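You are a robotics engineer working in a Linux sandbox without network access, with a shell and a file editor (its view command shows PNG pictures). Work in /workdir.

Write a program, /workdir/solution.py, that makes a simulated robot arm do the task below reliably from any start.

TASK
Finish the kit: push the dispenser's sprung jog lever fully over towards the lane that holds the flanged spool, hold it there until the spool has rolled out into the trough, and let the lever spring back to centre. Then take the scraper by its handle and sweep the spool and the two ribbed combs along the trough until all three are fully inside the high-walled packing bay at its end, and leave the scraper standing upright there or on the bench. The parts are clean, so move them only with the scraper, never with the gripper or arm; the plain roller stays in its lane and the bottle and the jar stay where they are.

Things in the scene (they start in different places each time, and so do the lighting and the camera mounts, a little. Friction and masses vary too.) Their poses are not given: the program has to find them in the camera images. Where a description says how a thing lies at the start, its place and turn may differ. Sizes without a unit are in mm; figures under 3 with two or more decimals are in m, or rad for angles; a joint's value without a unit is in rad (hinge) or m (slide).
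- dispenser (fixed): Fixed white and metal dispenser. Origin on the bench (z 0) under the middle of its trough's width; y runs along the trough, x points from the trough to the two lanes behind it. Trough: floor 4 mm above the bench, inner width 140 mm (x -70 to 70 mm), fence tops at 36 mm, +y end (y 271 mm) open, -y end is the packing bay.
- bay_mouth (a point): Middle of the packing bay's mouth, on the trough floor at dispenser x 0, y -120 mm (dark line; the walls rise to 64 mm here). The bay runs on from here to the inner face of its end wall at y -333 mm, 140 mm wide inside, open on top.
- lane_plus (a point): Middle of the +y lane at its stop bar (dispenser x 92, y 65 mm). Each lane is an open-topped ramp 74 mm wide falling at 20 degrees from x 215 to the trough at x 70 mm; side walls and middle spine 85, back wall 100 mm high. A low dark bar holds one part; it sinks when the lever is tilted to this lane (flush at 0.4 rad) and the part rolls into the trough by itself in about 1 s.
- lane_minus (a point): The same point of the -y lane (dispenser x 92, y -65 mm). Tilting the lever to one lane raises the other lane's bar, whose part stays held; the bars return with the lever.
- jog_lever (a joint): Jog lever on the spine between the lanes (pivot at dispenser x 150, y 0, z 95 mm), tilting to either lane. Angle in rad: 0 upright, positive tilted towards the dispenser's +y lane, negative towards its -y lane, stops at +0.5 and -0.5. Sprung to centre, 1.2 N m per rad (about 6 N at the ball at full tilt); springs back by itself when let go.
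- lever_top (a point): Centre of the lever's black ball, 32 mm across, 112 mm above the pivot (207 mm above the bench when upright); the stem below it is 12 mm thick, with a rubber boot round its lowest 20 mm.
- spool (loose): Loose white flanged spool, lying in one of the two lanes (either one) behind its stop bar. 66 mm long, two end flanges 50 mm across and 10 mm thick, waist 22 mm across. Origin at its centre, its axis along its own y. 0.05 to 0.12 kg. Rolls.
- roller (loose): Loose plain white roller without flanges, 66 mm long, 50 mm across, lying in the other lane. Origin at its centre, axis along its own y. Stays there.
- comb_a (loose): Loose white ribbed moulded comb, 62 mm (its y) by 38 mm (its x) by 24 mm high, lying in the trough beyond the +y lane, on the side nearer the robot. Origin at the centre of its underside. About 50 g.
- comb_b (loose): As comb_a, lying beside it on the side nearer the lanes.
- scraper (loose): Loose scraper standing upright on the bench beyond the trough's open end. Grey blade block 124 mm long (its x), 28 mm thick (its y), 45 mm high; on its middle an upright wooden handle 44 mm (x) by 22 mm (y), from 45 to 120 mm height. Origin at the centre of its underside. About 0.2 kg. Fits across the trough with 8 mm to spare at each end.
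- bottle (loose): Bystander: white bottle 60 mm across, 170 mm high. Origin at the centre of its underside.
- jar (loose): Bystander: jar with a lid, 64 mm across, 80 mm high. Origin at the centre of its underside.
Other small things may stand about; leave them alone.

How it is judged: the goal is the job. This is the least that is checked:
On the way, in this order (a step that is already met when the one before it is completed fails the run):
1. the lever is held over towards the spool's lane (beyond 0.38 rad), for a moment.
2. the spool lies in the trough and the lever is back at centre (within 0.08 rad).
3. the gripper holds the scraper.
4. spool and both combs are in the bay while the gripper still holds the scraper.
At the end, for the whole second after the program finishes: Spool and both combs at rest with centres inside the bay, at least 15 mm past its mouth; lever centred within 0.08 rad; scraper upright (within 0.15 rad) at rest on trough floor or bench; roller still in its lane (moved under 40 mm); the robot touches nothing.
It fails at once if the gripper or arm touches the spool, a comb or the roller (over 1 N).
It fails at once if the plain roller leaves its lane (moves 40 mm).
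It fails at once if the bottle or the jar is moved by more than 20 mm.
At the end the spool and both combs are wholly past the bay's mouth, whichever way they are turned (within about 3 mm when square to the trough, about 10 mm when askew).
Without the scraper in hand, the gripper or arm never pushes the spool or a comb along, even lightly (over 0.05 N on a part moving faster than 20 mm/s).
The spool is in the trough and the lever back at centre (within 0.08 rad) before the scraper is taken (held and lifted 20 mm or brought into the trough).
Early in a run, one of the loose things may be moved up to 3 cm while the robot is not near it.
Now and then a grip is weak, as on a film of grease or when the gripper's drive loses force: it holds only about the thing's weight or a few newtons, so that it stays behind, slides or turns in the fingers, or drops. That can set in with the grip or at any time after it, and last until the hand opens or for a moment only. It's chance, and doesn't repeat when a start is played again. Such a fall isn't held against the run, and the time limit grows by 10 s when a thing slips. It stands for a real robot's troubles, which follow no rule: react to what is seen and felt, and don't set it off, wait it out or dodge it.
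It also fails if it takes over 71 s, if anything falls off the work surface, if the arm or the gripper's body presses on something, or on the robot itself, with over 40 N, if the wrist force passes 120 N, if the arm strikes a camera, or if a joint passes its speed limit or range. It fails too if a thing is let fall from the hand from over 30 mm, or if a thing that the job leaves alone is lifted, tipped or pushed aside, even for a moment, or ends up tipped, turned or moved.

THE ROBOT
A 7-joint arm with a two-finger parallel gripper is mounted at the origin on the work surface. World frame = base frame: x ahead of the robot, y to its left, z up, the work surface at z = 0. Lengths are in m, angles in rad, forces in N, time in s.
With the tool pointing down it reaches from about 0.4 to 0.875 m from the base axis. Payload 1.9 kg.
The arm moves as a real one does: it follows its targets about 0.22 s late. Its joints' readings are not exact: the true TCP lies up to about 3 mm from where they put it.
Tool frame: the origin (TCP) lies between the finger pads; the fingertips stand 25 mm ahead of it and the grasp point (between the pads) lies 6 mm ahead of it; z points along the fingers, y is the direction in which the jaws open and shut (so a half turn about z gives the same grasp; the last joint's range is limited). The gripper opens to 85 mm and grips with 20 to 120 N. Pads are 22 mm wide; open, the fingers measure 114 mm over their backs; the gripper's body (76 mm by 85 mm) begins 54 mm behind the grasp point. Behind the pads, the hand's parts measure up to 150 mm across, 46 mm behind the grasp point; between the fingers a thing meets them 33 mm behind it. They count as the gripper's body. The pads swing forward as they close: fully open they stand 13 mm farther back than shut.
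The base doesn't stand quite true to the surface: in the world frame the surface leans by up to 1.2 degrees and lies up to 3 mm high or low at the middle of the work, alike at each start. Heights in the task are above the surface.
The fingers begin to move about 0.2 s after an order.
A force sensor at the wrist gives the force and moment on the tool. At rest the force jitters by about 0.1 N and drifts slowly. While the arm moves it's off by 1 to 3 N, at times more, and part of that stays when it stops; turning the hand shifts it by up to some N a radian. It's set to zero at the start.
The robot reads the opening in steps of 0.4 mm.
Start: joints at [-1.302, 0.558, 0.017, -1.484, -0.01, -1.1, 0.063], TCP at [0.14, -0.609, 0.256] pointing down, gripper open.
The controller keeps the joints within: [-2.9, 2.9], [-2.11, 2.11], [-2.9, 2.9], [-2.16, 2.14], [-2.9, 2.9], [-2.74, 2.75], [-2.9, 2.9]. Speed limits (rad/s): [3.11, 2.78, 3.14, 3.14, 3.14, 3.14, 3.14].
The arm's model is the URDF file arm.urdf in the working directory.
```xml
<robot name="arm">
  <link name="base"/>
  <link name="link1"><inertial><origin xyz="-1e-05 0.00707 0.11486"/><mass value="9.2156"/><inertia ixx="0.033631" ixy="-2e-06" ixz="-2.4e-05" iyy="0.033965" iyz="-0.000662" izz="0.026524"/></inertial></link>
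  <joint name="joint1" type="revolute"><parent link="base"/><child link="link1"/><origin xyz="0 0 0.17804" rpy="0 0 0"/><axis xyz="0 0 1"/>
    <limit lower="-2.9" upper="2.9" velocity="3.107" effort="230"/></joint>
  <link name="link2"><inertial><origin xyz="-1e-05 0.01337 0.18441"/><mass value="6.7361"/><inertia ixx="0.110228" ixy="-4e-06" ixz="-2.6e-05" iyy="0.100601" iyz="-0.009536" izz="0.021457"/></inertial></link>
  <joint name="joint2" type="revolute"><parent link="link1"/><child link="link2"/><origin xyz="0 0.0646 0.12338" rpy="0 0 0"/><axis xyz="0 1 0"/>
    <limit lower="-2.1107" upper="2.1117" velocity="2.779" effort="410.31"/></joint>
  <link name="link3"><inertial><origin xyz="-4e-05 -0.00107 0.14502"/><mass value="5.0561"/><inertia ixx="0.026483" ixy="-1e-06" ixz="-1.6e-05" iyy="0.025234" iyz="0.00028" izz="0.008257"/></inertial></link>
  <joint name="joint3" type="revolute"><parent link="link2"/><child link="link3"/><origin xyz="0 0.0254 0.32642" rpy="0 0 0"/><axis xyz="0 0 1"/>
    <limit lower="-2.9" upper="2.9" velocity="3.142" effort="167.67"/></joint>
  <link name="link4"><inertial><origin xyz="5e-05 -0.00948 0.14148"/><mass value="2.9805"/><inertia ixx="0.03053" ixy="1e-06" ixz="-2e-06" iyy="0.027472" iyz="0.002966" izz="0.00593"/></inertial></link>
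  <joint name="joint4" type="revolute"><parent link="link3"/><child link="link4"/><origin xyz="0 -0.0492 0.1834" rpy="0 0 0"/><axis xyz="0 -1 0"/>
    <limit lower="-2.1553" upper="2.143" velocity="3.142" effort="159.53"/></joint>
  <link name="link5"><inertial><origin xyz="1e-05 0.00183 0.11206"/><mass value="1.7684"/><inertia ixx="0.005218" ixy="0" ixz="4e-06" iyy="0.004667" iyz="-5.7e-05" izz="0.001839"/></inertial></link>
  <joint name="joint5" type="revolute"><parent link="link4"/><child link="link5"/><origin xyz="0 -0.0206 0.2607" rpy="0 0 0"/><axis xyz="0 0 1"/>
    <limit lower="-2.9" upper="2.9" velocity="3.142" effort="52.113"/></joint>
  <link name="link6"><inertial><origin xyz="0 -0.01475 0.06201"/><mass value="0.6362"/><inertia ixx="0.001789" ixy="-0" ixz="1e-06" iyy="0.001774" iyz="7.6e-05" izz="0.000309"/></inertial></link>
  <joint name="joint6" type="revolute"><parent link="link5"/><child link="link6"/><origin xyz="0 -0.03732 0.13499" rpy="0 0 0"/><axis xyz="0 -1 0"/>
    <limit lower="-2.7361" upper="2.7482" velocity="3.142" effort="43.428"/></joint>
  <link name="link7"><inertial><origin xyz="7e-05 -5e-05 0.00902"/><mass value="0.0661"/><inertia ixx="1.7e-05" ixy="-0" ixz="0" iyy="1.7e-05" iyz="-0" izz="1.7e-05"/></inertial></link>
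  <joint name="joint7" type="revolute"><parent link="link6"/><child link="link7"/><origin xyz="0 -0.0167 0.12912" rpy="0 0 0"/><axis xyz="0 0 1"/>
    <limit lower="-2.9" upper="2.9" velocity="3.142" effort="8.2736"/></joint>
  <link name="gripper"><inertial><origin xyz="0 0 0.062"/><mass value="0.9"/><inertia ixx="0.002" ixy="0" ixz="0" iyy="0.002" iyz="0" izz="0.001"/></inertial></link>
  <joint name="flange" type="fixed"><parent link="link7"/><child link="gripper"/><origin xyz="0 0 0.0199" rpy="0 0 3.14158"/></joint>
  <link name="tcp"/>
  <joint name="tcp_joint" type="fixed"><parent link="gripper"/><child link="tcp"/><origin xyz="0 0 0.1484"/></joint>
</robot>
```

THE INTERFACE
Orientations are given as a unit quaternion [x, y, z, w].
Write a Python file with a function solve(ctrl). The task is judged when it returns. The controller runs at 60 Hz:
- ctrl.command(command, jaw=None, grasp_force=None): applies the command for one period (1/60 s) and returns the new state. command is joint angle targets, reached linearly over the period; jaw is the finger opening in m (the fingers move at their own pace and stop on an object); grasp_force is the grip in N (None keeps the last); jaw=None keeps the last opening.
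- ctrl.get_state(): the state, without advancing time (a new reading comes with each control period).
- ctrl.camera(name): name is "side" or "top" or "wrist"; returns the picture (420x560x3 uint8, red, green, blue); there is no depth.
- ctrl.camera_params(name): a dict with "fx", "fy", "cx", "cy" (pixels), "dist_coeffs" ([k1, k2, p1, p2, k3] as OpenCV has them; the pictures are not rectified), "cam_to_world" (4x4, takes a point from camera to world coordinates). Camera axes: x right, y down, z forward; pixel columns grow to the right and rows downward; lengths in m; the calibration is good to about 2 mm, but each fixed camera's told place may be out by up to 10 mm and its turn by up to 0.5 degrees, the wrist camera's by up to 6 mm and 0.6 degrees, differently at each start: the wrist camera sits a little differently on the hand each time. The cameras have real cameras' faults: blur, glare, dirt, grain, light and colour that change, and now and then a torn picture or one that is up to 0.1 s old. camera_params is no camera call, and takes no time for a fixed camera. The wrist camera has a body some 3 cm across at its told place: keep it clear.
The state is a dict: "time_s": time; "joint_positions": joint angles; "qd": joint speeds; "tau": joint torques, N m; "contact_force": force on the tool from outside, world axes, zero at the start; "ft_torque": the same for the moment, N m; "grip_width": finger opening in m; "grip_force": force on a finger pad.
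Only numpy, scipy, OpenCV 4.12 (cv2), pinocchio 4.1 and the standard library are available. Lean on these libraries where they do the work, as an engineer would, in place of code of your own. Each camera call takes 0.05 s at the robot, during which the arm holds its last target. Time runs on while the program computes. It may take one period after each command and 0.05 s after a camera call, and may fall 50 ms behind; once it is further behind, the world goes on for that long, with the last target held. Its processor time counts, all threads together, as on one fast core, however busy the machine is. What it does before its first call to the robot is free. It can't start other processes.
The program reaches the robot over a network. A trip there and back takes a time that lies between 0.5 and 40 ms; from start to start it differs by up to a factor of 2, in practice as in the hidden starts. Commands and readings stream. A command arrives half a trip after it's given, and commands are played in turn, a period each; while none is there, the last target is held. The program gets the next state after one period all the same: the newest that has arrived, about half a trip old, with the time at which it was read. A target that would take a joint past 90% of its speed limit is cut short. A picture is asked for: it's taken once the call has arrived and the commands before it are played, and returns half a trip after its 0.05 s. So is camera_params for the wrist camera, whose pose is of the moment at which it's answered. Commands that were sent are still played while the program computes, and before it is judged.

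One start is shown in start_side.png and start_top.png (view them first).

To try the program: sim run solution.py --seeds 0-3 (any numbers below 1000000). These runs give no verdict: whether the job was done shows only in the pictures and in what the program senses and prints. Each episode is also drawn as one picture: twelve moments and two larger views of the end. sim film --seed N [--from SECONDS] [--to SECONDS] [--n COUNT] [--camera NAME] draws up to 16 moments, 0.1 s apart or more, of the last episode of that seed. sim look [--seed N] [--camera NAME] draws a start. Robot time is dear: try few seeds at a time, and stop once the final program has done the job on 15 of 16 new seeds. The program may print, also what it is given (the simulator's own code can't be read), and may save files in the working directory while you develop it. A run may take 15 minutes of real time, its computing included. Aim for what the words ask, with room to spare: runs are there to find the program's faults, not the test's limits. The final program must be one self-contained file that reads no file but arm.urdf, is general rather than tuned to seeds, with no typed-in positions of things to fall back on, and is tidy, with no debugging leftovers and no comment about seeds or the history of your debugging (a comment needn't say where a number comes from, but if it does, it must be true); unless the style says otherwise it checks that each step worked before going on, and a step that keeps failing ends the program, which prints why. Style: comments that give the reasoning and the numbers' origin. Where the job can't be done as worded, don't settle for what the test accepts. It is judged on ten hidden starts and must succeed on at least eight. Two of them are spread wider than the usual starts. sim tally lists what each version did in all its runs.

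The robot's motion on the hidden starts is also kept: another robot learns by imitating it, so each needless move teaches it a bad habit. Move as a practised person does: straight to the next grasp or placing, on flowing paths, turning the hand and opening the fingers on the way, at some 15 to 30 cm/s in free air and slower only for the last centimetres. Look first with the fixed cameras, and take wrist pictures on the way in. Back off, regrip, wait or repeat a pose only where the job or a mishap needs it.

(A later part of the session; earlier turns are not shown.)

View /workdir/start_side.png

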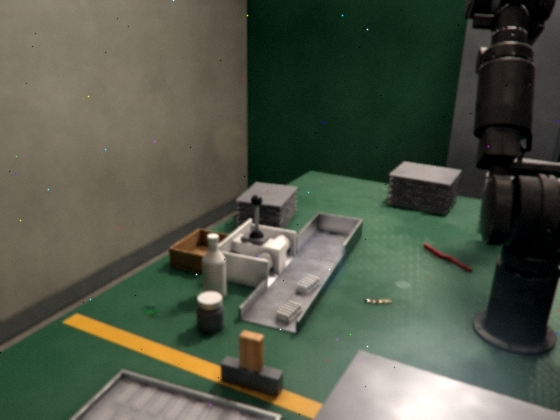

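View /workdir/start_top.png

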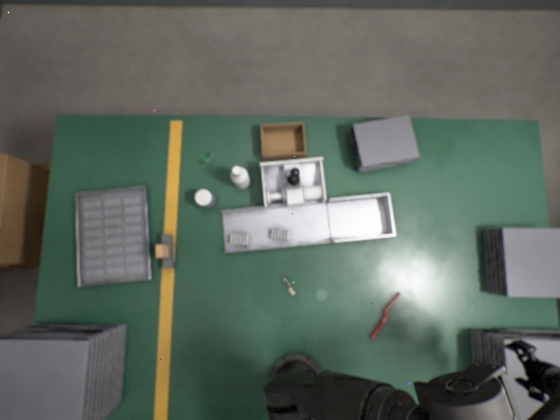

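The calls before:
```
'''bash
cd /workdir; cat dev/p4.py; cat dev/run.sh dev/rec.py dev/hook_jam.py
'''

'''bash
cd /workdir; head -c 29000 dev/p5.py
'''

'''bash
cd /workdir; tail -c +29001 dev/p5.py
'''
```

```text


# ---------------------------------------------------------------- motion
# The hand always points straight down at the bench, so its pose is (x, y, z, yaw) in the
# dispenser's frame. At yaw 0 the jaws open along the trough and the camera is on the lanes' side.

DOWN = np.diag([1.0, -1, -1, 1])
FAST, NEAR = 0.28, 0.10  # m/s in free air, and for the last centimetres.
TURN_RATE = 1.2  # rad/s, well under half of the last joint's limit.
ACCELERATION = 1.0  # m/s^2
GRIP_FORCE, FIRM_GRIP = 45, 110  # N: over 20 times the scraper's weight, and near the most there is.
SETTLE = 0.35  # s: the arm's 0.22 s of lag and most of its tail.


def timing(waypoints, speeds):
    """Time straight legs with rounded corners: the duration, and the legs' progress at a time."""
    legs = np.diff(waypoints, axis=0)
    times = np.maximum(np.linalg.norm(legs[:, :3], axis=1) / speeds, abs(legs[:, 3]) / TURN_RATE)
    times = np.maximum(times, 0.1)
    for _ in range(6):
        # A turn counts like the travel of a point 0.15 m off the axis.
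        velocity = np.pad(legs * [1, 1, 1, 0.15] / times[:, None], ((1, 1), (0, 0)))
        change = np.linalg.norm(np.diff(velocity, axis=0), axis=1)
        blends = np.maximum(1.5 * change / ACCELERATION, 0.15)  # A smoothstep peaks at 1.5 x mean.
        times = np.maximum(times, (times + (blends[:-1] + blends[1:]) / 2) / 2)
    corners = blends[0] / 2 + np.r_[0, np.cumsum(times)]

    def progress(t):
        u = np.clip((t - corners) / blends + 0.5, 0, 1)
        ramps = np.where(u < 1, blends * (u ** 3 - u ** 4 / 2), t - corners)
        return -np.diff(ramps) / times

    return corners[-1] + blends[-1] / 2, progress


class Robot:
    """Arm, gripper and cameras."""

    def __init__(self, ctrl):
        self.model = pin.buildModelFromUrdf("arm.urdf")
        self.data, self.tcp = self.model.createData(), self.model.getFrameId("tcp")
        self.ctrl, self.state = ctrl, ctrl.get_state()
        self.q = np.array(self.state["joint_positions"])
        self.params = {name: ctrl.camera_params(name) for name in ("top", "side", "wrist")}
        self.mount = inv(self.fk(self.q)) @ np.array(self.params["wrist"]["cam_to_world"])
        self.forces = deque([np.zeros(3)], maxlen=4)
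        self.scene = self.bench = self.pose = self.jaw = None
        self.grasp_force = GRIP_FORCE
        self._advance, self._owed = None, 0

    def work_in(self, scene):
        """From here on poses are in the dispenser's frame; the hand starts from where it is."""
        tool = self.fk(self.q)
        local = inv(scene.bench) @ tool
        self.scene, self.pose = scene, np.r_[local[:3, 3], yaw_of(local)]
        self.bench = tool @ inv(frame(*self.pose) @ DOWN)

    def fk(self, q):
        pin.framesForwardKinematics(self.model, self.data, np.asarray(q))
        return self.data.oMf[self.tcp].homogeneous.copy()

    @property
    def time(self):
        return self.state["time_s"]

    @property
    def measured(self):
        local = inv(self.bench) @ self.fk(self.state["joint_positions"])
        return np.r_[local[:3, 3], yaw_of(local)]

    @property
    def force(self):
        """Force on the tool in the dispenser's axes, smoothed a little."""
        return np.mean(self.forces, 0) @ self.bench[:3, :3]

    def send(self, pose):
        """Command a hand pose for one period."""
        # Glide over to the newest estimate of the dispenser, so that no picture causes a jerk.
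        self.bench = self.bench @ nudge(0.08 * offset(inv(self.bench) @ self.scene.bench))
        self.pose = np.array(pose)
        goal = self.bench @ frame(*pose) @ DOWN
        q = self.q.copy()
        # Nearer than 0.43 m to the base, an upright elbow would fold past its limit. Swinging it
        # aside with the spare joint leaves it 0.1 rad of room down to 0.38 m (by the URDF).
        swivel = -0.9 * np.clip((0.5 - np.hypot(*goal[:2, 3])) / 0.12, 0, 1) ** 2
        q[2] += 0.15 * (swivel - q[2])
        for _ in range(3):
            now = self.fk(q)
            error = np.r_[goal[:3, 3] - now[:3, 3], pin.log3(goal[:3, :3] @ now[:3, :3].T)]
            J = pin.computeFrameJacobian(self.model, self.data, q, self.tcp, pin.LOCAL_WORLD_ALIGNED)
            J[:, 2] = 0
            q += J.T @ np.linalg.solve(J @ J.T + 1e-4 * np.eye(6), error)
        room = np.minimum(q - self.model.lowerPositionLimit, self.model.upperPositionLimit - q)
        if np.linalg.norm(error) > 0.005 or room.min() < 0.03:
            raise Failure("the next pose is out of the arm's reach")
        self.q = q
        self.state = self.ctrl.command(q, jaw=self.jaw, grasp_force=self.grasp_force)
        self.forces.append(self.state["contact_force"])

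    def wait(self, seconds):
        for _ in range(round(seconds / DT)):
            self.send(self.pose)

    def halt(self, ease=(0, 0, 0)):
        """Take back the part of a move that the lagging arm has not made yet, and ease off."""
        self._advance = None
        start, here = self.pose, self.measured + [*ease, 0]
        for share in np.linspace(0, 1, 4)[1:]:
            self.send(start + share * (here - start))

    def follow(self, plan, speeds):
        """Move through waypoints, yielding after each period how many legs are done (a float).

        plan is a list of poses, or a function that gives them from the newest estimates; the path
        then bends smoothly as these improve.
        """
        waypoints = np.array([self.pose, *(plan() if callable(plan) else plan)], float)
        duration, progress = timing(waypoints, np.array(speeds))
        clock = 0.0

        def advance(periods):
            nonlocal clock
            clock += periods * DT
            if callable(plan):
                waypoints[1:] += 0.15 * (np.array(plan()) - waypoints[1:])
            self.send(waypoints[0] + progress(clock) @ np.diff(waypoints, axis=0))

        self._advance, self._owed = advance, 0
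        try:
            while clock < duration:
                advance(2 if self._owed > 0 else 1)
                self._owed -= 1
                yield progress(clock).sum()
        finally:
            self._advance = None

    def move(self, plan, speeds):
        for _ in self.follow(plan, speeds):
            pass

    def look(self, name):
        """Take a picture, on the move if need be."""
        if self._advance:
            # The target stands still for four periods or more. Going at double pace for two before
            # and two after lets the arm's lag smooth that over.
            self._advance(2)
            self._advance(2)
            self._owed = 2
        before = self.ctrl.get_state()
        image = self.ctrl.camera(name)
        after = self.state = self.ctrl.get_state()
        params = self.params[name]
        if name != "wrist":
            return View(name, image, params, np.array(params["cam_to_world"]))
        first, last = self.fk(before["joint_positions"]), self.fk(after["joint_positions"])
        span = max(after["time_s"] - before["time_s"], 0.05)
        # The picture is taken at the beginning of the camera's 0.05 s, and mid-exposure is
        # about 0.01 s before that (the mean of the fitted ages).
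        tool = last @ nudge(offset(inv(last) @ first) * 0.06 / span)
        twist = offset(inv(first @ self.mount) @ last @ self.mount) / span
        return View(name, image, params, tool @ self.mount, tool, twist, after["grip_width"])
cd /workdir; cat dev/p[1-5].py > solution.py; cat solution.py dev/rec.py $2 > dev/recorded.py
sim run dev/recorded.py --seeds $1 > dev/last.log; cat dev/last.log >> dev/all.log
awk '/^seed [0-9]+:/{s=$2;sub(":","",s)} /KEY/{print "mv data/rec_"$2".pkl data/r"s".pkl"}' dev/last.log | sh; grep -v KEY dev/last.log


import pickle as _pk, time as _tm
class _Rec:
    def __init__(s,c): s.c=c; s.log=[]
    def _k(s,n,r,*a): s.log.append((n,a,r)); return r
    def command(s,q,jaw=None,grasp_force=None): return s._k('command',s.c.command(q,jaw=jaw,grasp_force=grasp_force),np.array(q),jaw)
    def get_state(s): return s._k('state',s.c.get_state())
    def camera(s,n): return s._k('camera',s.c.camera(n),n)
    def camera_params(s,n): return s._k('params',s.c.camera_params(n),n)
_solve=solve; _views=[]; _tr=[]; _look=Robot.look; _send=Robot.send
def _l(s,n):
    v=_look(s,n); v.t=s.time; v.jaw=s.state['grip_width']; v.raw=[x for x in s.ctrl.log[-3:] if x[0]=='camera'][-1][2]; _views.append(v); return v
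def _s(s,p):
    _send(s,p); _tr.append(np.r_[s.time,s.pose,s.measured,s.force,s.state['grip_width'],s.state['grip_force'],np.array(s.state['ft_torque'])@s.bench[:3,:3]]); _Rec.scene=s.scene
Robot.look=_l; Robot.send=_s
def solve(ctrl):
    r=_Rec(ctrl); k='%08d'%(abs(ctrl.camera_params('top')['cam_to_world'][0][3])*1e8%1e8); print('KEY',k)
    try: _solve(r)
    finally:
        print('end at %.1f'%ctrl.get_state()['time_s']); sc=getattr(_Rec,'scene',None)
        _pk.dump(dict(views=[{a:getattr(v,a,None) for a in('name','raw','params','told','tool','twist','jaw','t','pose')} for v in _views],tr=np.array(_tr),scene=sc and (sc.mean,sc.cov,sc.origin)),open('/workdir/data/rec_%s.pkl'%k,'wb'))

_sweep=Job.sweep; _done=[]
def _sw(s):
    if not _done:
        _done.append(1); p=s.blade_place(); y=lane_pose(s.side)[1,3]
        s.carry([(p,.1,.1),((0,y+.1,0),.1,.25)]); s.robot.wait(1)
        sp=best_places([s.look_wrist(held=s.held)],SPOOL,np.arange(-.045,.06,.003),around(y,.02,.003),around(0,.3,.15),SPOOL_HEIGHT)[0][1]; print('HOOK',sp)
        f=np.array([np.cos(sp[2]),np.sin(sp[2]),0]); a,b=sp-.005*f,sp+((.056-sp[0])*1.44-.005)*f
        s.carry([((0,a[1],0),.066,.1),(a,.066,.07),(a,.043,.05)]);s.feel_down(.009,.006);h=s.blade_height()+.0005;s.robot.move([s.holding_at(b,h)],[.03]);s.robot.wait(.4);s.robot.move([s.holding_at(b,.066),s.holding_at((0,a[1],0),.066)],[.08,.1]); print('HOOK rolled',s.robot.time)
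        s.carry([((0,.3,0),OVER_PARTS,.25),((0,.3,0),SKIM,.1)]); s.robot.wait(.3); s.spool_may_catch=s.new_spool(s.look_fixed("side"))[1][0]>.035
    _sweep(s)
Job.sweep=_sw
```

```text


# ---------------------------------------------------------------- carrying the scraper

# Heights of the blade to carry at: just off the bench, where a slip only sets it back on its
# foot, or else about 15 mm over the fences (36 mm), the jar (80 mm) or the bottle (170 mm).
CARRY_HEIGHTS = (0.024, 0.050, 0.095, 0.185)
# Obstacles are upright cylinders (x, y, radius, height); each fence is a row of thin ones.
FENCES = grid([-0.0725, 0.0725], OPEN_END - np.arange(0.0025, 0.13, 0.02), [0.0025], [0.036])


def blade_gaps(places, obstacles):
    """Distance, seen from above, between the blade at each (x, y, yaw) and each obstacle."""
    dx, dy = np.moveaxis(obstacles[:, :2] - places[..., None, :2], -1, 0)
    c, s = np.cos(places[..., 2:]), np.sin(places[..., 2:])
    return np.hypot(np.maximum(abs(c * dx + s * dy) - BLADE[0], 0),
                    np.maximum(abs(c * dy - s * dx) - BLADE[1], 0)) - obstacles[:, 2]


def entry_place(bystanders, outside=0.015, gap=0.011):
    """Where the sweep begins: outside the trough, or as far out as a gap to the bystanders allows."""
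    places = grid([0], OPEN_END + BLADE[1] + np.arange(outside, -0.05, -MM), [0])
    free = blade_gaps(places, bystanders).min(1) > gap
    if not free.any():
        raise Failure("there is no room for the scraper at the trough's open end")
    return places[free.argmax()]


def carry_route(start, goal, bystanders):
    """The lowest, then shortest way from start to goal (x, y, yaw): its height and its places."""
    straight = np.linalg.norm(goal[:2] - start[:2])
    # One via point is enough to round the jar. None lies farther out than the two ends, since
    # nothing is known of the bench there.
    vias = np.vstack([(start + goal) / 2, grid(
        around((start[0] + goal[0]) / 2, 0.14, 0.02), np.linspace(goal[1], start[1], 7),
        start[2] * np.array([0, 0.5, 1]))])
    share = np.linspace(0, 1, 14)[:, None]
    paths = np.concatenate([start + share * (vias - start)[:, None],
                            goal + share * (vias - goal)[:, None]], 1)
    weigh = [1, 1, FAST / TURN_RATE / 2]
    lengths = sum(np.linalg.norm((vias - end) * weigh, axis=1) for end in (start, goal))
    lengths[0] = straight
    obstacles = np.vstack([bystanders, FENCES])
    # Keep 18 mm from everything, or as much as there is at either end.
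    wanted = np.minimum(blade_gaps(np.array([start, goal]), obstacles).min(0) - 0.002, 0.018)
    too_near = blade_gaps(paths, obstacles).min(1) < np.maximum(wanted, 0.006)
    for height in CARRY_HEIGHTS:
        free = ~too_near[:, obstacles[:, 3] > height - 0.01].any(1)
        if free.any():
            break
    best = np.where(free, lengths, np.inf).argmin()
    return height, [vias[best], goal] if best else [goal]


# ---------------------------------------------------------------- the job

OPEN, AJAR = 0.085, 0.052  # Jaw openings: round the 32 mm ball, and round the 22 mm handle.
HANDLE = 0.022
# TCP over the scraper's underside. The pads take the top 33 mm of the handle, and the fingertips
# stay above the jar (80 mm), the bay's walls and the parts.
GRASP_HEIGHT = 0.110
HOVER = 0.205  # TCP height at which the fingertips clear the bottle (170 mm).
SKIM = FLOOR + 0.005  # The blade's height in the sweep: off the floor, far below a comb's top.
SPOOL_HEIGHT = FLOOR + 0.025  # Of its axis.
COMB_TOP = FLOOR + 0.024
OVER_PARTS = 0.066  # A blade height 12 mm clear of the spool's flanges.
# The blade's face ends 20 mm inside the bay, which leaves 193 mm for 190 mm of parts end to end.
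SWEEP_END = MOUTH - 0.020 + BLADE[1]
BACK_OFF = 0.03  # From a jam: room for the parts to be drawn back.
JAM_FORCE = 9  # N; the parts slide with about 2 N and the sensor is off by up to 3 N.


class Slip(Exception):
    """The scraper is not, or no longer, firmly in the hand."""


class Job:
    """The steps of the task, each checked before the next."""

    def __init__(self, ctrl):
        self.robot = Robot(ctrl)
        self.scene = None
        self.side = None  # +1 or -1: the spool's lane.
        self.scraper = None  # (x, y, yaw) where it was last known to stand.
        self.bystanders = None  # The jar and the bottle as obstacles.
        self.recent = deque(maxlen=6)  # The latest views.
        self.new_spool = None  # Finds the rolled-out spool in a side view.
        self.spool_may_catch = False
        self.unloaded = None  # The force sensor's reading with the hand empty.
        self.held = None  # The scraper's pose in the tool frame.
        self.foot_row = None  # Where its handle began in the picture when it was gripped.
        self.stops = 0  # How often the sweep has been stopped by a force.

    def run(self):
        first_views = self.survey()
        self.straddle_lever([lane_vote(first_views[0])])
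        self.push_lever()
        self.find_loose_things(first_views)  # The spool needs this time to roll out anyway.
        self.await_spool(first_views[1])
        self.go_from_lever_to_scraper()
        for _ in range(5):
            try:
                self.grip()
                self.sweep()
                break
            except Slip as slip:
                print(f"Taking the scraper again: {slip}.")
                self.return_to_scraper()
        else:
            raise Failure("the scraper keeps slipping")
        self.leave_scraper()
        self.check_kit()

    # ---- looking

    def look_fixed(self, name):
        view = self.robot.look(name)
        view.pose = self.scene.fixed[name]
        self.recent.append(view)
        return view

    def look_wrist(self, **things):
        view = self.robot.look("wrist")
        self.scene.register(view, **things)
        self.recent.append(view)
        return view

    def survey(self):
        for tries_left in (2, 1, 0):  # A picture may be torn.
            top, side, wrist = (self.robot.look(name) for name in ("top", "side", "wrist"))
            try:
                self.scene = Scene(top, side, wrist)
                break
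            except Failure:
                if not tries_left:
                    raise
        self.robot.work_in(self.scene)
        return top, side

    def find_loose_things(self, first_views):
        """Find the bottle, the jar and the scraper on the bench round the trough's open end."""
        xs, ys = np.arange(-0.32, 0.4, 0.008), np.arange(0.1, 0.76, 0.008)
        # By now the arm may hide the bottle from above, hence the first views. The bottle's body
        # looks much like the jar, so the jar is the best match elsewhere.
        bottle = best_places(first_views, BOTTLE, xs, ys, [0])[0]
        jar = next(found for found in best_places(first_views, JAR, xs, ys, [0], count=5)
                   if np.linalg.norm(found[1] - bottle[1]) > 0.05)
        if min(bottle[0], jar[0]) < 0.25:
            raise Failure("the bottle and the jar are not both seen")
        self.bystanders = np.array([[*jar[1][:2], 0.032, 0.08], [*bottle[1][:2], 0.03, 0.17]])
        for _ in range(3):
            views = [self.look_fixed("top"), self.look_fixed("side")]
            score, self.scraper = best_places(views, SCRAPER, xs[xs < 0.28], ys[ys > OPEN_END],
                                              half_turn(12))[0]
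            print('loose',[(round(float(a),2),(b*1e3).round().tolist()) for a,b in((score,self.scraper),bottle,jar)])#DBG
            if score > 0.4:
                return
        raise Failure("the scraper is not seen")

    def review_surroundings(self):
        """The jar or the bottle may have been moved by 3 cm, and the spool has come to rest."""
        side = self.look_fixed("side")
        for row, shape in zip(self.bystanders, (JAR, BOTTLE)):
            xs, ys = (around(v, 0.036, 0.004) for v in row[:2])
            old=row[:2].copy()#DBG
            row[:2] = best_places(self.recent, shape, xs, ys, [0], count=1)[0][1][:2]
            print('by',((row[:2]-old)*1e3).round(),end=' ')#DBG
        # It rebounds from the fence. If it stops beyond x = 35 mm, a flange is, or a nudge puts it,
        # in front of its lane's wall (x = 70 mm).
        gain, spool = self.new_spool(side)
        self.spool_may_catch = gain > 0.25 and spool[0] > 0.035

    # ---- the lever

    def at_ball(self, angle, gap=0.0):
        """Hand pose with the inside of one open pad on the ball (or gap off it) at a lever angle."""
        x, y, z = apply(lever_pose(self.side * angle), [0, 0, LEVER_LENGTH])
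        # The ball starts at the middle of the pad and rolls down it rather than rubbing.
        return np.array([x, y + self.side * (OPEN / 2 - BALL_RADIUS - gap),
                         z - 0.006 + BALL_RADIUS * angle, 0])

    def straddle_lever(self, votes):
        """Put the open fingers on both sides of the ball, finding the spool's lane on the way."""
        astride = np.array([*PIVOT[:2], PIVOT[2] + LEVER_LENGTH - 0.004, 0])
        above = astride + [0, 0, 0.07, 0]
        way_in = [above, astride], [FAST, NEAR], [0.75, 0.92, 1.25, 1.7]
        # The wrong lane would spoil the kit, so in doubt look again from straight over the parts.
        second_look = ([above, above - [0.11, 0, 0, 0], above, astride], [NEAR, 0.15, 0.15, NEAR],
                       [1.4, 1.8, 2.1, 2.4, 2.8])
        for plan, speeds, pictures in (way_in, second_look):
            for legs in self.robot.follow(plan, speeds):
                if pictures and legs > pictures[0]:
                    del pictures[0]
                    votes.append(lane_vote(self.look_wrist(lever=0)))
            print('votes',np.round(votes,2))#DBG
            if abs(sum(votes)) > max(0.5, 0.6 * np.abs(votes).sum()):  # Clear and mostly agreed.
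                self.side = np.sign(sum(votes))
                return
        raise Failure("the spool cannot be told from the roller")

    def push_lever(self):
        """Push the lever over, creeping through the last 3 mm until its stop is felt."""
        robot = self.robot
        unloaded = robot.force

        def resistance():
            return -self.side * (robot.force - unloaded)[1]

        angles = (0, LEVER_STOP / 2, LEVER_STOP - 0.03, LEVER_STOP + 0.08)
        for _ in robot.follow([self.at_ball(a) for a in angles], [NEAR, NEAR, NEAR, 0.01]):
            if resistance() > 8:  # The spring alone gives about 6 N.
                robot.halt(ease=(0, -self.side * 0.5 * MM, 0))
                break
        short = self.side * (self.at_ball(LEVER_STOP) - robot.measured)[1]
        print('lever',round(short*1e3,1),resistance().round(1),robot.time)#DBG
        if short > 0.008 or resistance() < 2:  # 8 mm short is 0.42 rad: the bar is still flush.
            robot.move([self.at_ball(0, gap=0.01)], [NEAR])
            raise Failure("the lever did not go over to its stop")

    def await_spool(self, first_side_view):
        """Hold the lever until the side camera shows a spool in the trough that was not there."""
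        region = (np.arange(-0.045, 0.067, 0.003), around(lane_pose(self.side)[1, 3], 0.03, 0.003),
                  around(0, 0.75, 0.25), SPOOL_HEIGHT)
        places, before = search([first_side_view], SPOOL, *region)

        def new_spool(view):
            gain = search([view], SPOOL, *region)[1] - np.maximum(before, 0)
            print('spool',gain.max().round(2),places[gain.argmax()].round(3),end=' ')#DBG
            return gain.max(), places[gain.argmax()]

        self.new_spool, deadline = new_spool, self.robot.time + 5
        while new_spool(self.look_fixed("side"))[0] < 0.18:
            if self.robot.time > deadline:
                self.robot.move([self.at_ball(0, gap=0.01)], [NEAR])
                raise Failure("the spool did not roll out")
            self.robot.wait(0.1)

    def check_lever(self):
        """Check on the way past that the lever has sprung back."""
        angles = around(0, LEVER_STOP, 0.02)
        for _ in range(3):
            view = self.look_wrist()
            scores = [view.agreement(*view.outline(LEVER, view.pose @ lever_pose(angle)),
                                     np.zeros((1, 3)), 2) for angle in angles]
            print('centre',angles[np.argmax(scores)],np.max(scores).round(2))#DBG
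            if abs(angles[np.argmax(scores)]) < 0.07:
                return
        raise Failure("the lever did not spring back to centre")

    # ---- taking the scraper

    def over_scraper(self, height):
        x, y, yaw = self.scraper
        return np.array([x, y, FLOOR * in_trough((x, y)) + height, yaw])

    def spot_scraper(self, view, reach, turn, also=()):
        """Search a wrist view round the scraper's last place; says whether it was found standing.

        Other views may help to choose the place, but only the wrist view is fit to measure it.
        """
        place = self.scraper
        for views, reach, turn in [([view, *also], reach, turn)] + [([view], 0.012, 0.1)] * bool(also):
            x, y, yaw = place
            score, place = best_places(views, SCRAPER, around(x, reach, 0.003), around(y, reach, 0.003),
                                       around(yaw, turn, 0.1), FLOOR * in_trough(place), count=1)[0]
        place, share = fit_standing_scraper(view, place)
        print('spot',round(score,2),round(share,2),((place-self.scraper)*1e3).round(),end=' ')#DBG
        found = score > 0.55 and share > 0.35
        if found:
            self.scraper = place
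        return found

    def go_from_lever_to_scraper(self):
        """Let the lever back, rise off it and come down round the scraper's handle, in one move.

        The pad leads the lever back: let go at full tilt, it might swing over to the roller's lane.
        """
        robot = self.robot

        def plan():
            return [self.at_ball(LEVER_STOP / 2), self.at_ball(0, gap=0.008),
                    self.at_ball(0, gap=0.02) + [0, 0, 0.065, 0],
                    self.over_scraper(HOVER), self.over_scraper(GRASP_HEIGHT)]

        # The scraper comes into clear view as the descent begins. It may have been moved by 3 cm.
        pictures, lever_checked, spotted = [4.12, 4.45], False, False
        for legs in robot.follow(plan, [0.13, 0.13, 0.2, FAST, NEAR]):
            if legs > 3.05 and not lever_checked:
                self.check_lever()
                lever_checked, robot.jaw = True, AJAR
            elif pictures and legs > pictures[0]:
                del pictures[0]
                before = self.scraper
                spotted |= self.spot_scraper(self.look_wrist(), 0.039, 0.2)
                # Last chance to stop with the fingertips still above the handle.
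                if not pictures and (not spotted or np.hypot(*(self.scraper - before)[:2]) > 0.012):
                    robot.halt()
                    robot.wait(SETTLE)
                    break
        else:
            return
        self.approach_afresh()

    def approach_afresh(self):
        """With the hand open near the scraper, look for it and put the fingers round its handle."""
        robot = self.robot
        for reach, turn in ((0.039, 0.3), (0.12, 1.5), (0.12, 1.5)):
            if self.spot_scraper(self.look_wrist(), reach, turn, [self.look_fixed("side")]):
                break
            robot.move([[*robot.pose[:2], max(robot.pose[2], HOVER), robot.pose[3]]], [0.15])
            robot.wait(SETTLE)
        else:
            raise Failure("the scraper is not seen standing; it may have fallen over")
        goal = self.over_scraper(GRASP_HEIGHT)
        if np.linalg.norm((goal - robot.pose)[:2]) < 0.025:  # The handle is between the fingers.
            robot.move([goal], [NEAR])
        else:
            clear = max(robot.pose[2], goal[2] + 0.05)
            robot.move([[*robot.pose[:2], clear, robot.pose[3]], [*goal[:2], clear, goal[3]], goal],
                       [0.15, 0.2, NEAR])

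    def grip(self):
        """Close on the handle and measure how the scraper sits in the hand."""
        robot = self.robot
        robot.wait(0.1)  # With the fingers' own delay, the arm has arrived when they touch.
        robot.jaw, robot.grasp_force = 0.0, GRIP_FORCE
        robot.wait(0.2)
        self.unloaded, deadline = robot.force, robot.time + 1
        if not in_trough(self.scraper):
            self.review_surroundings()
        while robot.time < deadline and not self.grip_is_firm():
            robot.wait(DT)
        # The pads square and centre it, which leaves its place along them and its height.
        x, _, z = (inv(frame(*robot.measured)) @ standing(self.scraper))[:3, 3]
        self.held = DOWN @ frame(x, 0, z)
        if not self.grip_is_firm():
            raise Slip("the fingers have no firm hold of the handle")
        view = robot.look("wrist")
        camera = self.scene.tool_in(view)
        holds = np.array([self.held, *(self.held @ frame(x, y) for x, y in
                                       grid(around(0, 0.007, MM / 2), around(0, MM, MM)))])
        self.held = holds[view.rate(SCRAPER, camera @ holds, [(view.hand, camera)]).argmax()]
        # The edge is looked for near where the pose puts it; a torn picture must not move it.
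        expected = view.project(apply(camera @ self.held, [[0.022, 0, 0.045]]))[0][0, 1]
        self.foot_row = np.clip(handle_foot_row(view, camera @ self.held), expected - 6, expected + 6)
        print('\nheld %.1f'%(x*1e3),(offset(DOWN@self.held)[:3]*1e3).round(1),self.foot_row,expected.round(1),robot.time)#DBG

    def grip_is_firm(self, least=GRIP_FORCE / 2):
        state = self.robot.state
        return abs(state["grip_width"] - HANDLE) < 0.004 and state["grip_force"] > least

    def check_hold(self):
        """Raise Slip if two pictures running show the scraper slid or turned in the fingers."""
        for _ in range(2):
            view = self.look_wrist(held=self.held)
            shift = handle_foot_row(view, self.scene.tool_in(view) @ self.held) - self.foot_row
            print('%d'%shift,end=' ')#DBG
            if abs(shift) < 4:  # px: about 8 mm of sliding, or a turn that moves the blade 4 mm.
                return
        self.robot.halt()
        raise Slip("it has moved in the fingers")

    def return_to_scraper(self):
        """After a slip: stand the scraper down if it is still held, let go and line up again."""
        robot = self.robot
        place = self.blade_place()
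        if robot.state["grip_width"] > HANDLE / 2:
            # It would topple from a fence, the jar or the floor's 4 mm edge.
            entry = entry_place(self.bystanders)
            if blade_gaps(place, np.vstack([self.bystanders, FENCES])).min() < MM:
                place = min(self.scraper, entry, key=lambda p: np.linalg.norm((p - place)[:2]))
            elif abs(place[1] - OPEN_END - 0.004) < 0.012 and abs(place[0]) < 0.02:
                place = entry if entry[1] > OPEN_END + 0.016 else np.array([0, OPEN_END - 0.01, 0])
            if np.any(place != self.blade_place()):
                robot.move([self.holding_at(place, self.blade_height())], [NEAR])
            self.touch_down(place)
        self.scraper = place
        self.let_go()
        self.approach_afresh()

    # ---- sweeping

    def blade_place(self):
        pose = frame(*self.robot.measured) @ DOWN @ self.held
        return np.array([*pose[:2, 3], yaw_of(pose)])

    def blade_height(self):
        return self.robot.pose[2] - self.held[2, 3]

    def holding_at(self, place, height):
        """The hand pose that puts the blade at (x, y, yaw) and a height over the bench."""
        x, y, yaw = place
        return np.array([*apply(frame(x, y, height, yaw), -(DOWN @ self.held)[:3, 3]), yaw])

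    def carry(self, steps, pictures=True):
        """Take the blade through (place, height, speed) steps, minding the grip and the force.

        Returns False if it stopped against something.
        """
        robot = self.robot
        plan = [self.holding_at(place, height) for place, height, _ in steps]
        # The first picture comes as soon as the lagging arm has lifted far enough to show a slip.
        started = robot.time
        picture_due = started + 0.4
        for _ in robot.follow(plan, [speed for *_, speed in steps]):
            # Closing fingers press the scraper down; that force goes with the lift.
            load = (robot.force - self.unloaded) * [1, 1, robot.time > started + 0.6]
            if np.linalg.norm(load) > JAM_FORCE:
                print('JAM',robot.time,robot.force.round(1),self.blade_place().round(3))#DBG
                robot.halt()
                return False
            if not self.grip_is_firm(least=8):  # N; four times the scraper's weight.
                print('weak',robot.time,robot.state["grip_width"],robot.state["grip_force"])#DBG
                robot.halt()
                raise Slip("the grip has given way")
            if pictures and robot.time > picture_due:
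                self.check_hold()
                picture_due = robot.time + 0.5
        return True

    def steps_to_trough(self):
        start = self.blade_place()
        entry = entry_place(self.bystanders)
        if abs(start[0]) < 0.015 and start[1] < entry[1] + 0.005:  # Gripped again on the way.
            return [(start, SKIM, NEAR)]
        height, places = carry_route(start, entry, self.bystanders)
        print('route',start.round(3),height,np.round(places,3).tolist())#DBG
        return [(start, height, NEAR), *((place, height, 0.2) for place in places),
                (entry, SKIM, 0.06)]

    def stroke_from(self, y):
        """The steps of the push from y into the bay.

        It is slow in between the fences, slow where the parts in a row could press a catching
        spool on a lane's wall, and slow at the end, so that the spool is not sent rolling.
        """
        wary = self.spool_may_catch or self.stops
        row = lane_pose(self.side)[1, 3] + 0.18 if wary else BAY_END
        steps = []
        for to, speed in ((y - 0.025, 0.06), (row, 0.11), (BAY_END, 0.06)):
            to = max(to, SWEEP_END + 0.025)
            if to < y - 0.01:
                y = to
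                steps.append(((0, y, 0), SKIM, speed))
        return steps + [((0, SWEEP_END, 0), FLOOR + 0.003, 0.035)]

    def sweep(self):
        """Bring the blade in behind the combs and push everything into the bay in one stroke."""
        robot = self.robot
        steps = self.steps_to_trough()
        while True:
            y = steps[-1][0][1]
            if not (self.spool_may_catch and self.side < 0):
                if self.carry(steps + self.stroke_from(y)):
                    return
            # Combs that come alongside a caught spool wedge it fast, so it is freed first, while
            # even two combs in a row (124 mm) are still short of it.
            elif self.carry(steps + [((0, min(y, to), 0), SKIM, speed)
                                     for to, speed in ((OPEN_END, 0.06), (0.115, 0.11))]):
                print("The spool has stopped in its lane's mouth.")
                steps = self.draw_from_lane((0, 0.125, 0), self.side, backwards=0)
                self.spool_may_catch = False
                continue
            place, height = self.blade_place(), self.blade_height()
            if place[1] - BLADE[1] < MOUTH - 0.006:  # Inside, with the parts against the end wall.
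                robot.move([robot.pose + [0, 2 * MM, 0, 0]], [NEAR])
                return
            if not in_trough(place - [0, 0.05, 0]):
                raise Failure("the scraper met something on its way to the trough")
            farthest = entry_place(self.bystanders, outside=0.04, gap=0.003)[1]
            back = np.array([0, min(place[1] + BACK_OFF, farthest), 0])
            landed = height > SKIM + 0.008
            self.stops += 1
            # Take the load off first.
            robot.move([self.holding_at(place, height + 0.008) if landed
                        else self.holding_at(back, SKIM)], [NEAR])
            if self.stops > 5:
                raise Failure("the sweep keeps jamming")
            if landed:
                print("The blade came down on something; lowering it farther back.")
                steps = [(back, height + 0.008, 0.06), (back, SKIM, 0.03)]
            elif place[1] > 0.22:  # No row of parts reaches from here to a lane's wall.
                raise Slip("the blade caught at the trough's end")
            else:
                self.check_hold()
                steps = self.clear_jam(back)

    def clear_jam(self, back):
        """Loosen jammed parts; returns the steps that bring the blade back behind them."""
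        print("The sweep has jammed.")
        if self.stops == 3:
            return self.push_spool_ahead(back)
        # A part caught on the spine (y = 28 mm) stops the blade beyond y = 80 mm, and three parts
        # in a row caught on the -y lane's outer wall stop it by y = 102 mm.
        side = 1 if back[1] - BACK_OFF > (0.076 if self.side > 0 else 0.102) else -1
        return self.draw_from_lane(back, side, backwards=0.018)

    def draw_from_lane(self, back, side, backwards):
        """Free a part that is hooked in a lane's mouth: rest the blade on it and draw it out.

        The spool rolls under the blade, which fits between its flanges, and a comb is dragged.
        Drawing it backwards as well takes it off the part that had pressed it into the lane.
        """
        robot = self.robot
        y = lane_pose(side)[1, 3] - 0.004  # The middle of a spool that lies against that wall.
        inside, outside = (0.045, y, 0), (0, y, 0)
        robot.grasp_force = FIRM_GRIP  # Pressing off centre would turn the handle between the pads.
        # The lanes' walls are too high to pass over, so the blade goes in lengthwise.
        if self.carry([(back, OVER_PARTS, 0.15), (outside, OVER_PARTS, 0.15), (inside, OVER_PARTS, NEAR),
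                       (inside, OVER_PARTS - 0.009, NEAR)], pictures=False):
            hanging = self.feel_down(self.blade_height() - (COMB_TOP - 0.004), 0.011)
            height, lift = self.blade_height(), 0.0
            places = (0.003, y, 0), (-0.004, y + backwards, 0)
            for _ in robot.follow(lambda: [self.holding_at(p, height + lift) for p in places], [0.04] * 2):
                # Aim at 8 N, through a filter slow enough for the stiff and lagging arm.
                lift += ((robot.force[2] - hanging - 8) * 0.1 * MM - lift) * DT / 0.7
            robot.wait(SETTLE / 2)  # Stop the spool before letting it go.
            outside = places[1]
        robot.move([self.holding_at(outside, OVER_PARTS)], [NEAR])
        return self.steps_back(back, OVER_PARTS)

    def push_spool_ahead(self, back):
        """Break up three parts abreast: with the blade above the combs, push the spool on alone."""
        print("The sweep has jammed again; pushing the spool ahead of the combs.")
        height = COMB_TOP + 0.008
        ahead = (0, max(back[1] - 0.15, SWEEP_END), 0)
        self.carry([(back, height, NEAR), (ahead, height, 0.06)], pictures=False)
        return self.steps_back(back, height)

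    def steps_back(self, back, height):
        self.robot.move([self.holding_at(back, height)], [0.15])
        self.robot.grasp_force = GRIP_FORCE
        return [(back, SKIM, 0.08)]

    def feel_down(self, depth, speed):
        """Creep down until the blade meets something; returns the vertical force before that."""
        robot = self.robot
        hanging = robot.force[2]
        for _ in robot.follow([robot.pose - [0, 0, depth, 0]], [speed]):
            if robot.force[2] > hanging + 3.5:  # N; more than the sensor is off by in motion.
                robot.halt()
                break
        print('down',(frame(*robot.measured)@DOWN@self.held)[:3,3].round(4),(robot.force-self.unloaded).round(1),robot.time)#DBG
        return hanging

    def touch_down(self, place):
        """Lower the scraper until it stands. The arm is stiff and lags, so it touches slowly."""
        drop = self.blade_height() - FLOOR * in_trough(place)
        if drop > 0.04:  # It cannot have slid more than the 33 mm that the pads cover.
            self.robot.move([self.robot.pose - [0, 0, drop - 0.033, 0]], [NEAR])
            drop = 0.033
        self.feel_down(max(drop + 0.002, 0), 0.015 if drop > 0.006 else 0.007)

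    def let_go(self):
        robot = self.robot
        robot.jaw, deadline = AJAR, robot.time + 1.5
        while robot.state["grip_width"] < HANDLE + 0.008:
            if robot.time > deadline:
                raise Failure("the fingers do not open")
            robot.wait(DT)

    def leave_scraper(self):
        """Leave it standing in the bay's mouth, where it also keeps the spool from rolling out."""
        self.touch_down(self.blade_place())
        self.scraper = self.blade_place()
        self.let_go()
        self.robot.move([self.robot.pose + [0, 0, 0.07, 0]], [0.18])
        self.robot.wait(SETTLE)

    def check_kit(self):
        """The scraper stands in the mouth, nothing is left behind it, and the spool lies
```

```text
 still."""
        view = self.look_wrist()
        if not (self.spot_scraper(view, 0.009, 0.1) or self.spot_scraper(self.look_wrist(), 0.009, 0.1)):
            raise Failure("the scraper is not seen standing in the bay's mouth")
        xs = around(0, 0.048, 0.004)
        x, y, yaw = best_places([view], SPOOL, xs, np.arange(BAY_END + 0.024, MOUTH - 0.03, 0.004),
                                half_turn(12), SPOOL_HEIGHT, count=2)[0][1]
        before = None
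        for _ in range(20):
            places, scores = search([view], SPOOL, around(x, 0.02, MM), around(y, 0.02, MM), [yaw],
                                    SPOOL_HEIGHT)
            x, y, _ = places[scores.argmax()]
            print('still',round(x*1e3),round(y*1e3),scores.max().round(2),end=' ')#DBG
            if before and np.hypot(x - before[0], y - before[1]) < 1.5 * MM:
                break
            before = x, y
            self.robot.wait(0.25)
            view = self.look_wrist()
        else:
            raise Failure("the spool does not come to rest")
        # Bunched parts are hard to count in the bay, but a lone one in the trough stands out.
        views, ys = [view, self.look_fixed("side")], np.arange(MOUTH + 0.03, OPEN_END, 0.004)
        for shape, z in ((SPOOL, SPOOL_HEIGHT), (COMB, FLOOR)):
            print('left',best_places(views, shape, xs, ys, half_turn(8), z, count=1)[0][0].round(2),end=' ')#DBG
            if best_places(views, shape, xs, ys, half_turn(8), z, count=1)[0][0] > 0.36:
                raise Failure("a part seems to be left in the trough")


def solve(ctrl):
    try:
        Job(ctrl).run()
    except Failure as failure:
        print(f"Stopped: {failure}.")
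    else:
        print("Done: the spool and both combs are in the bay.")
```

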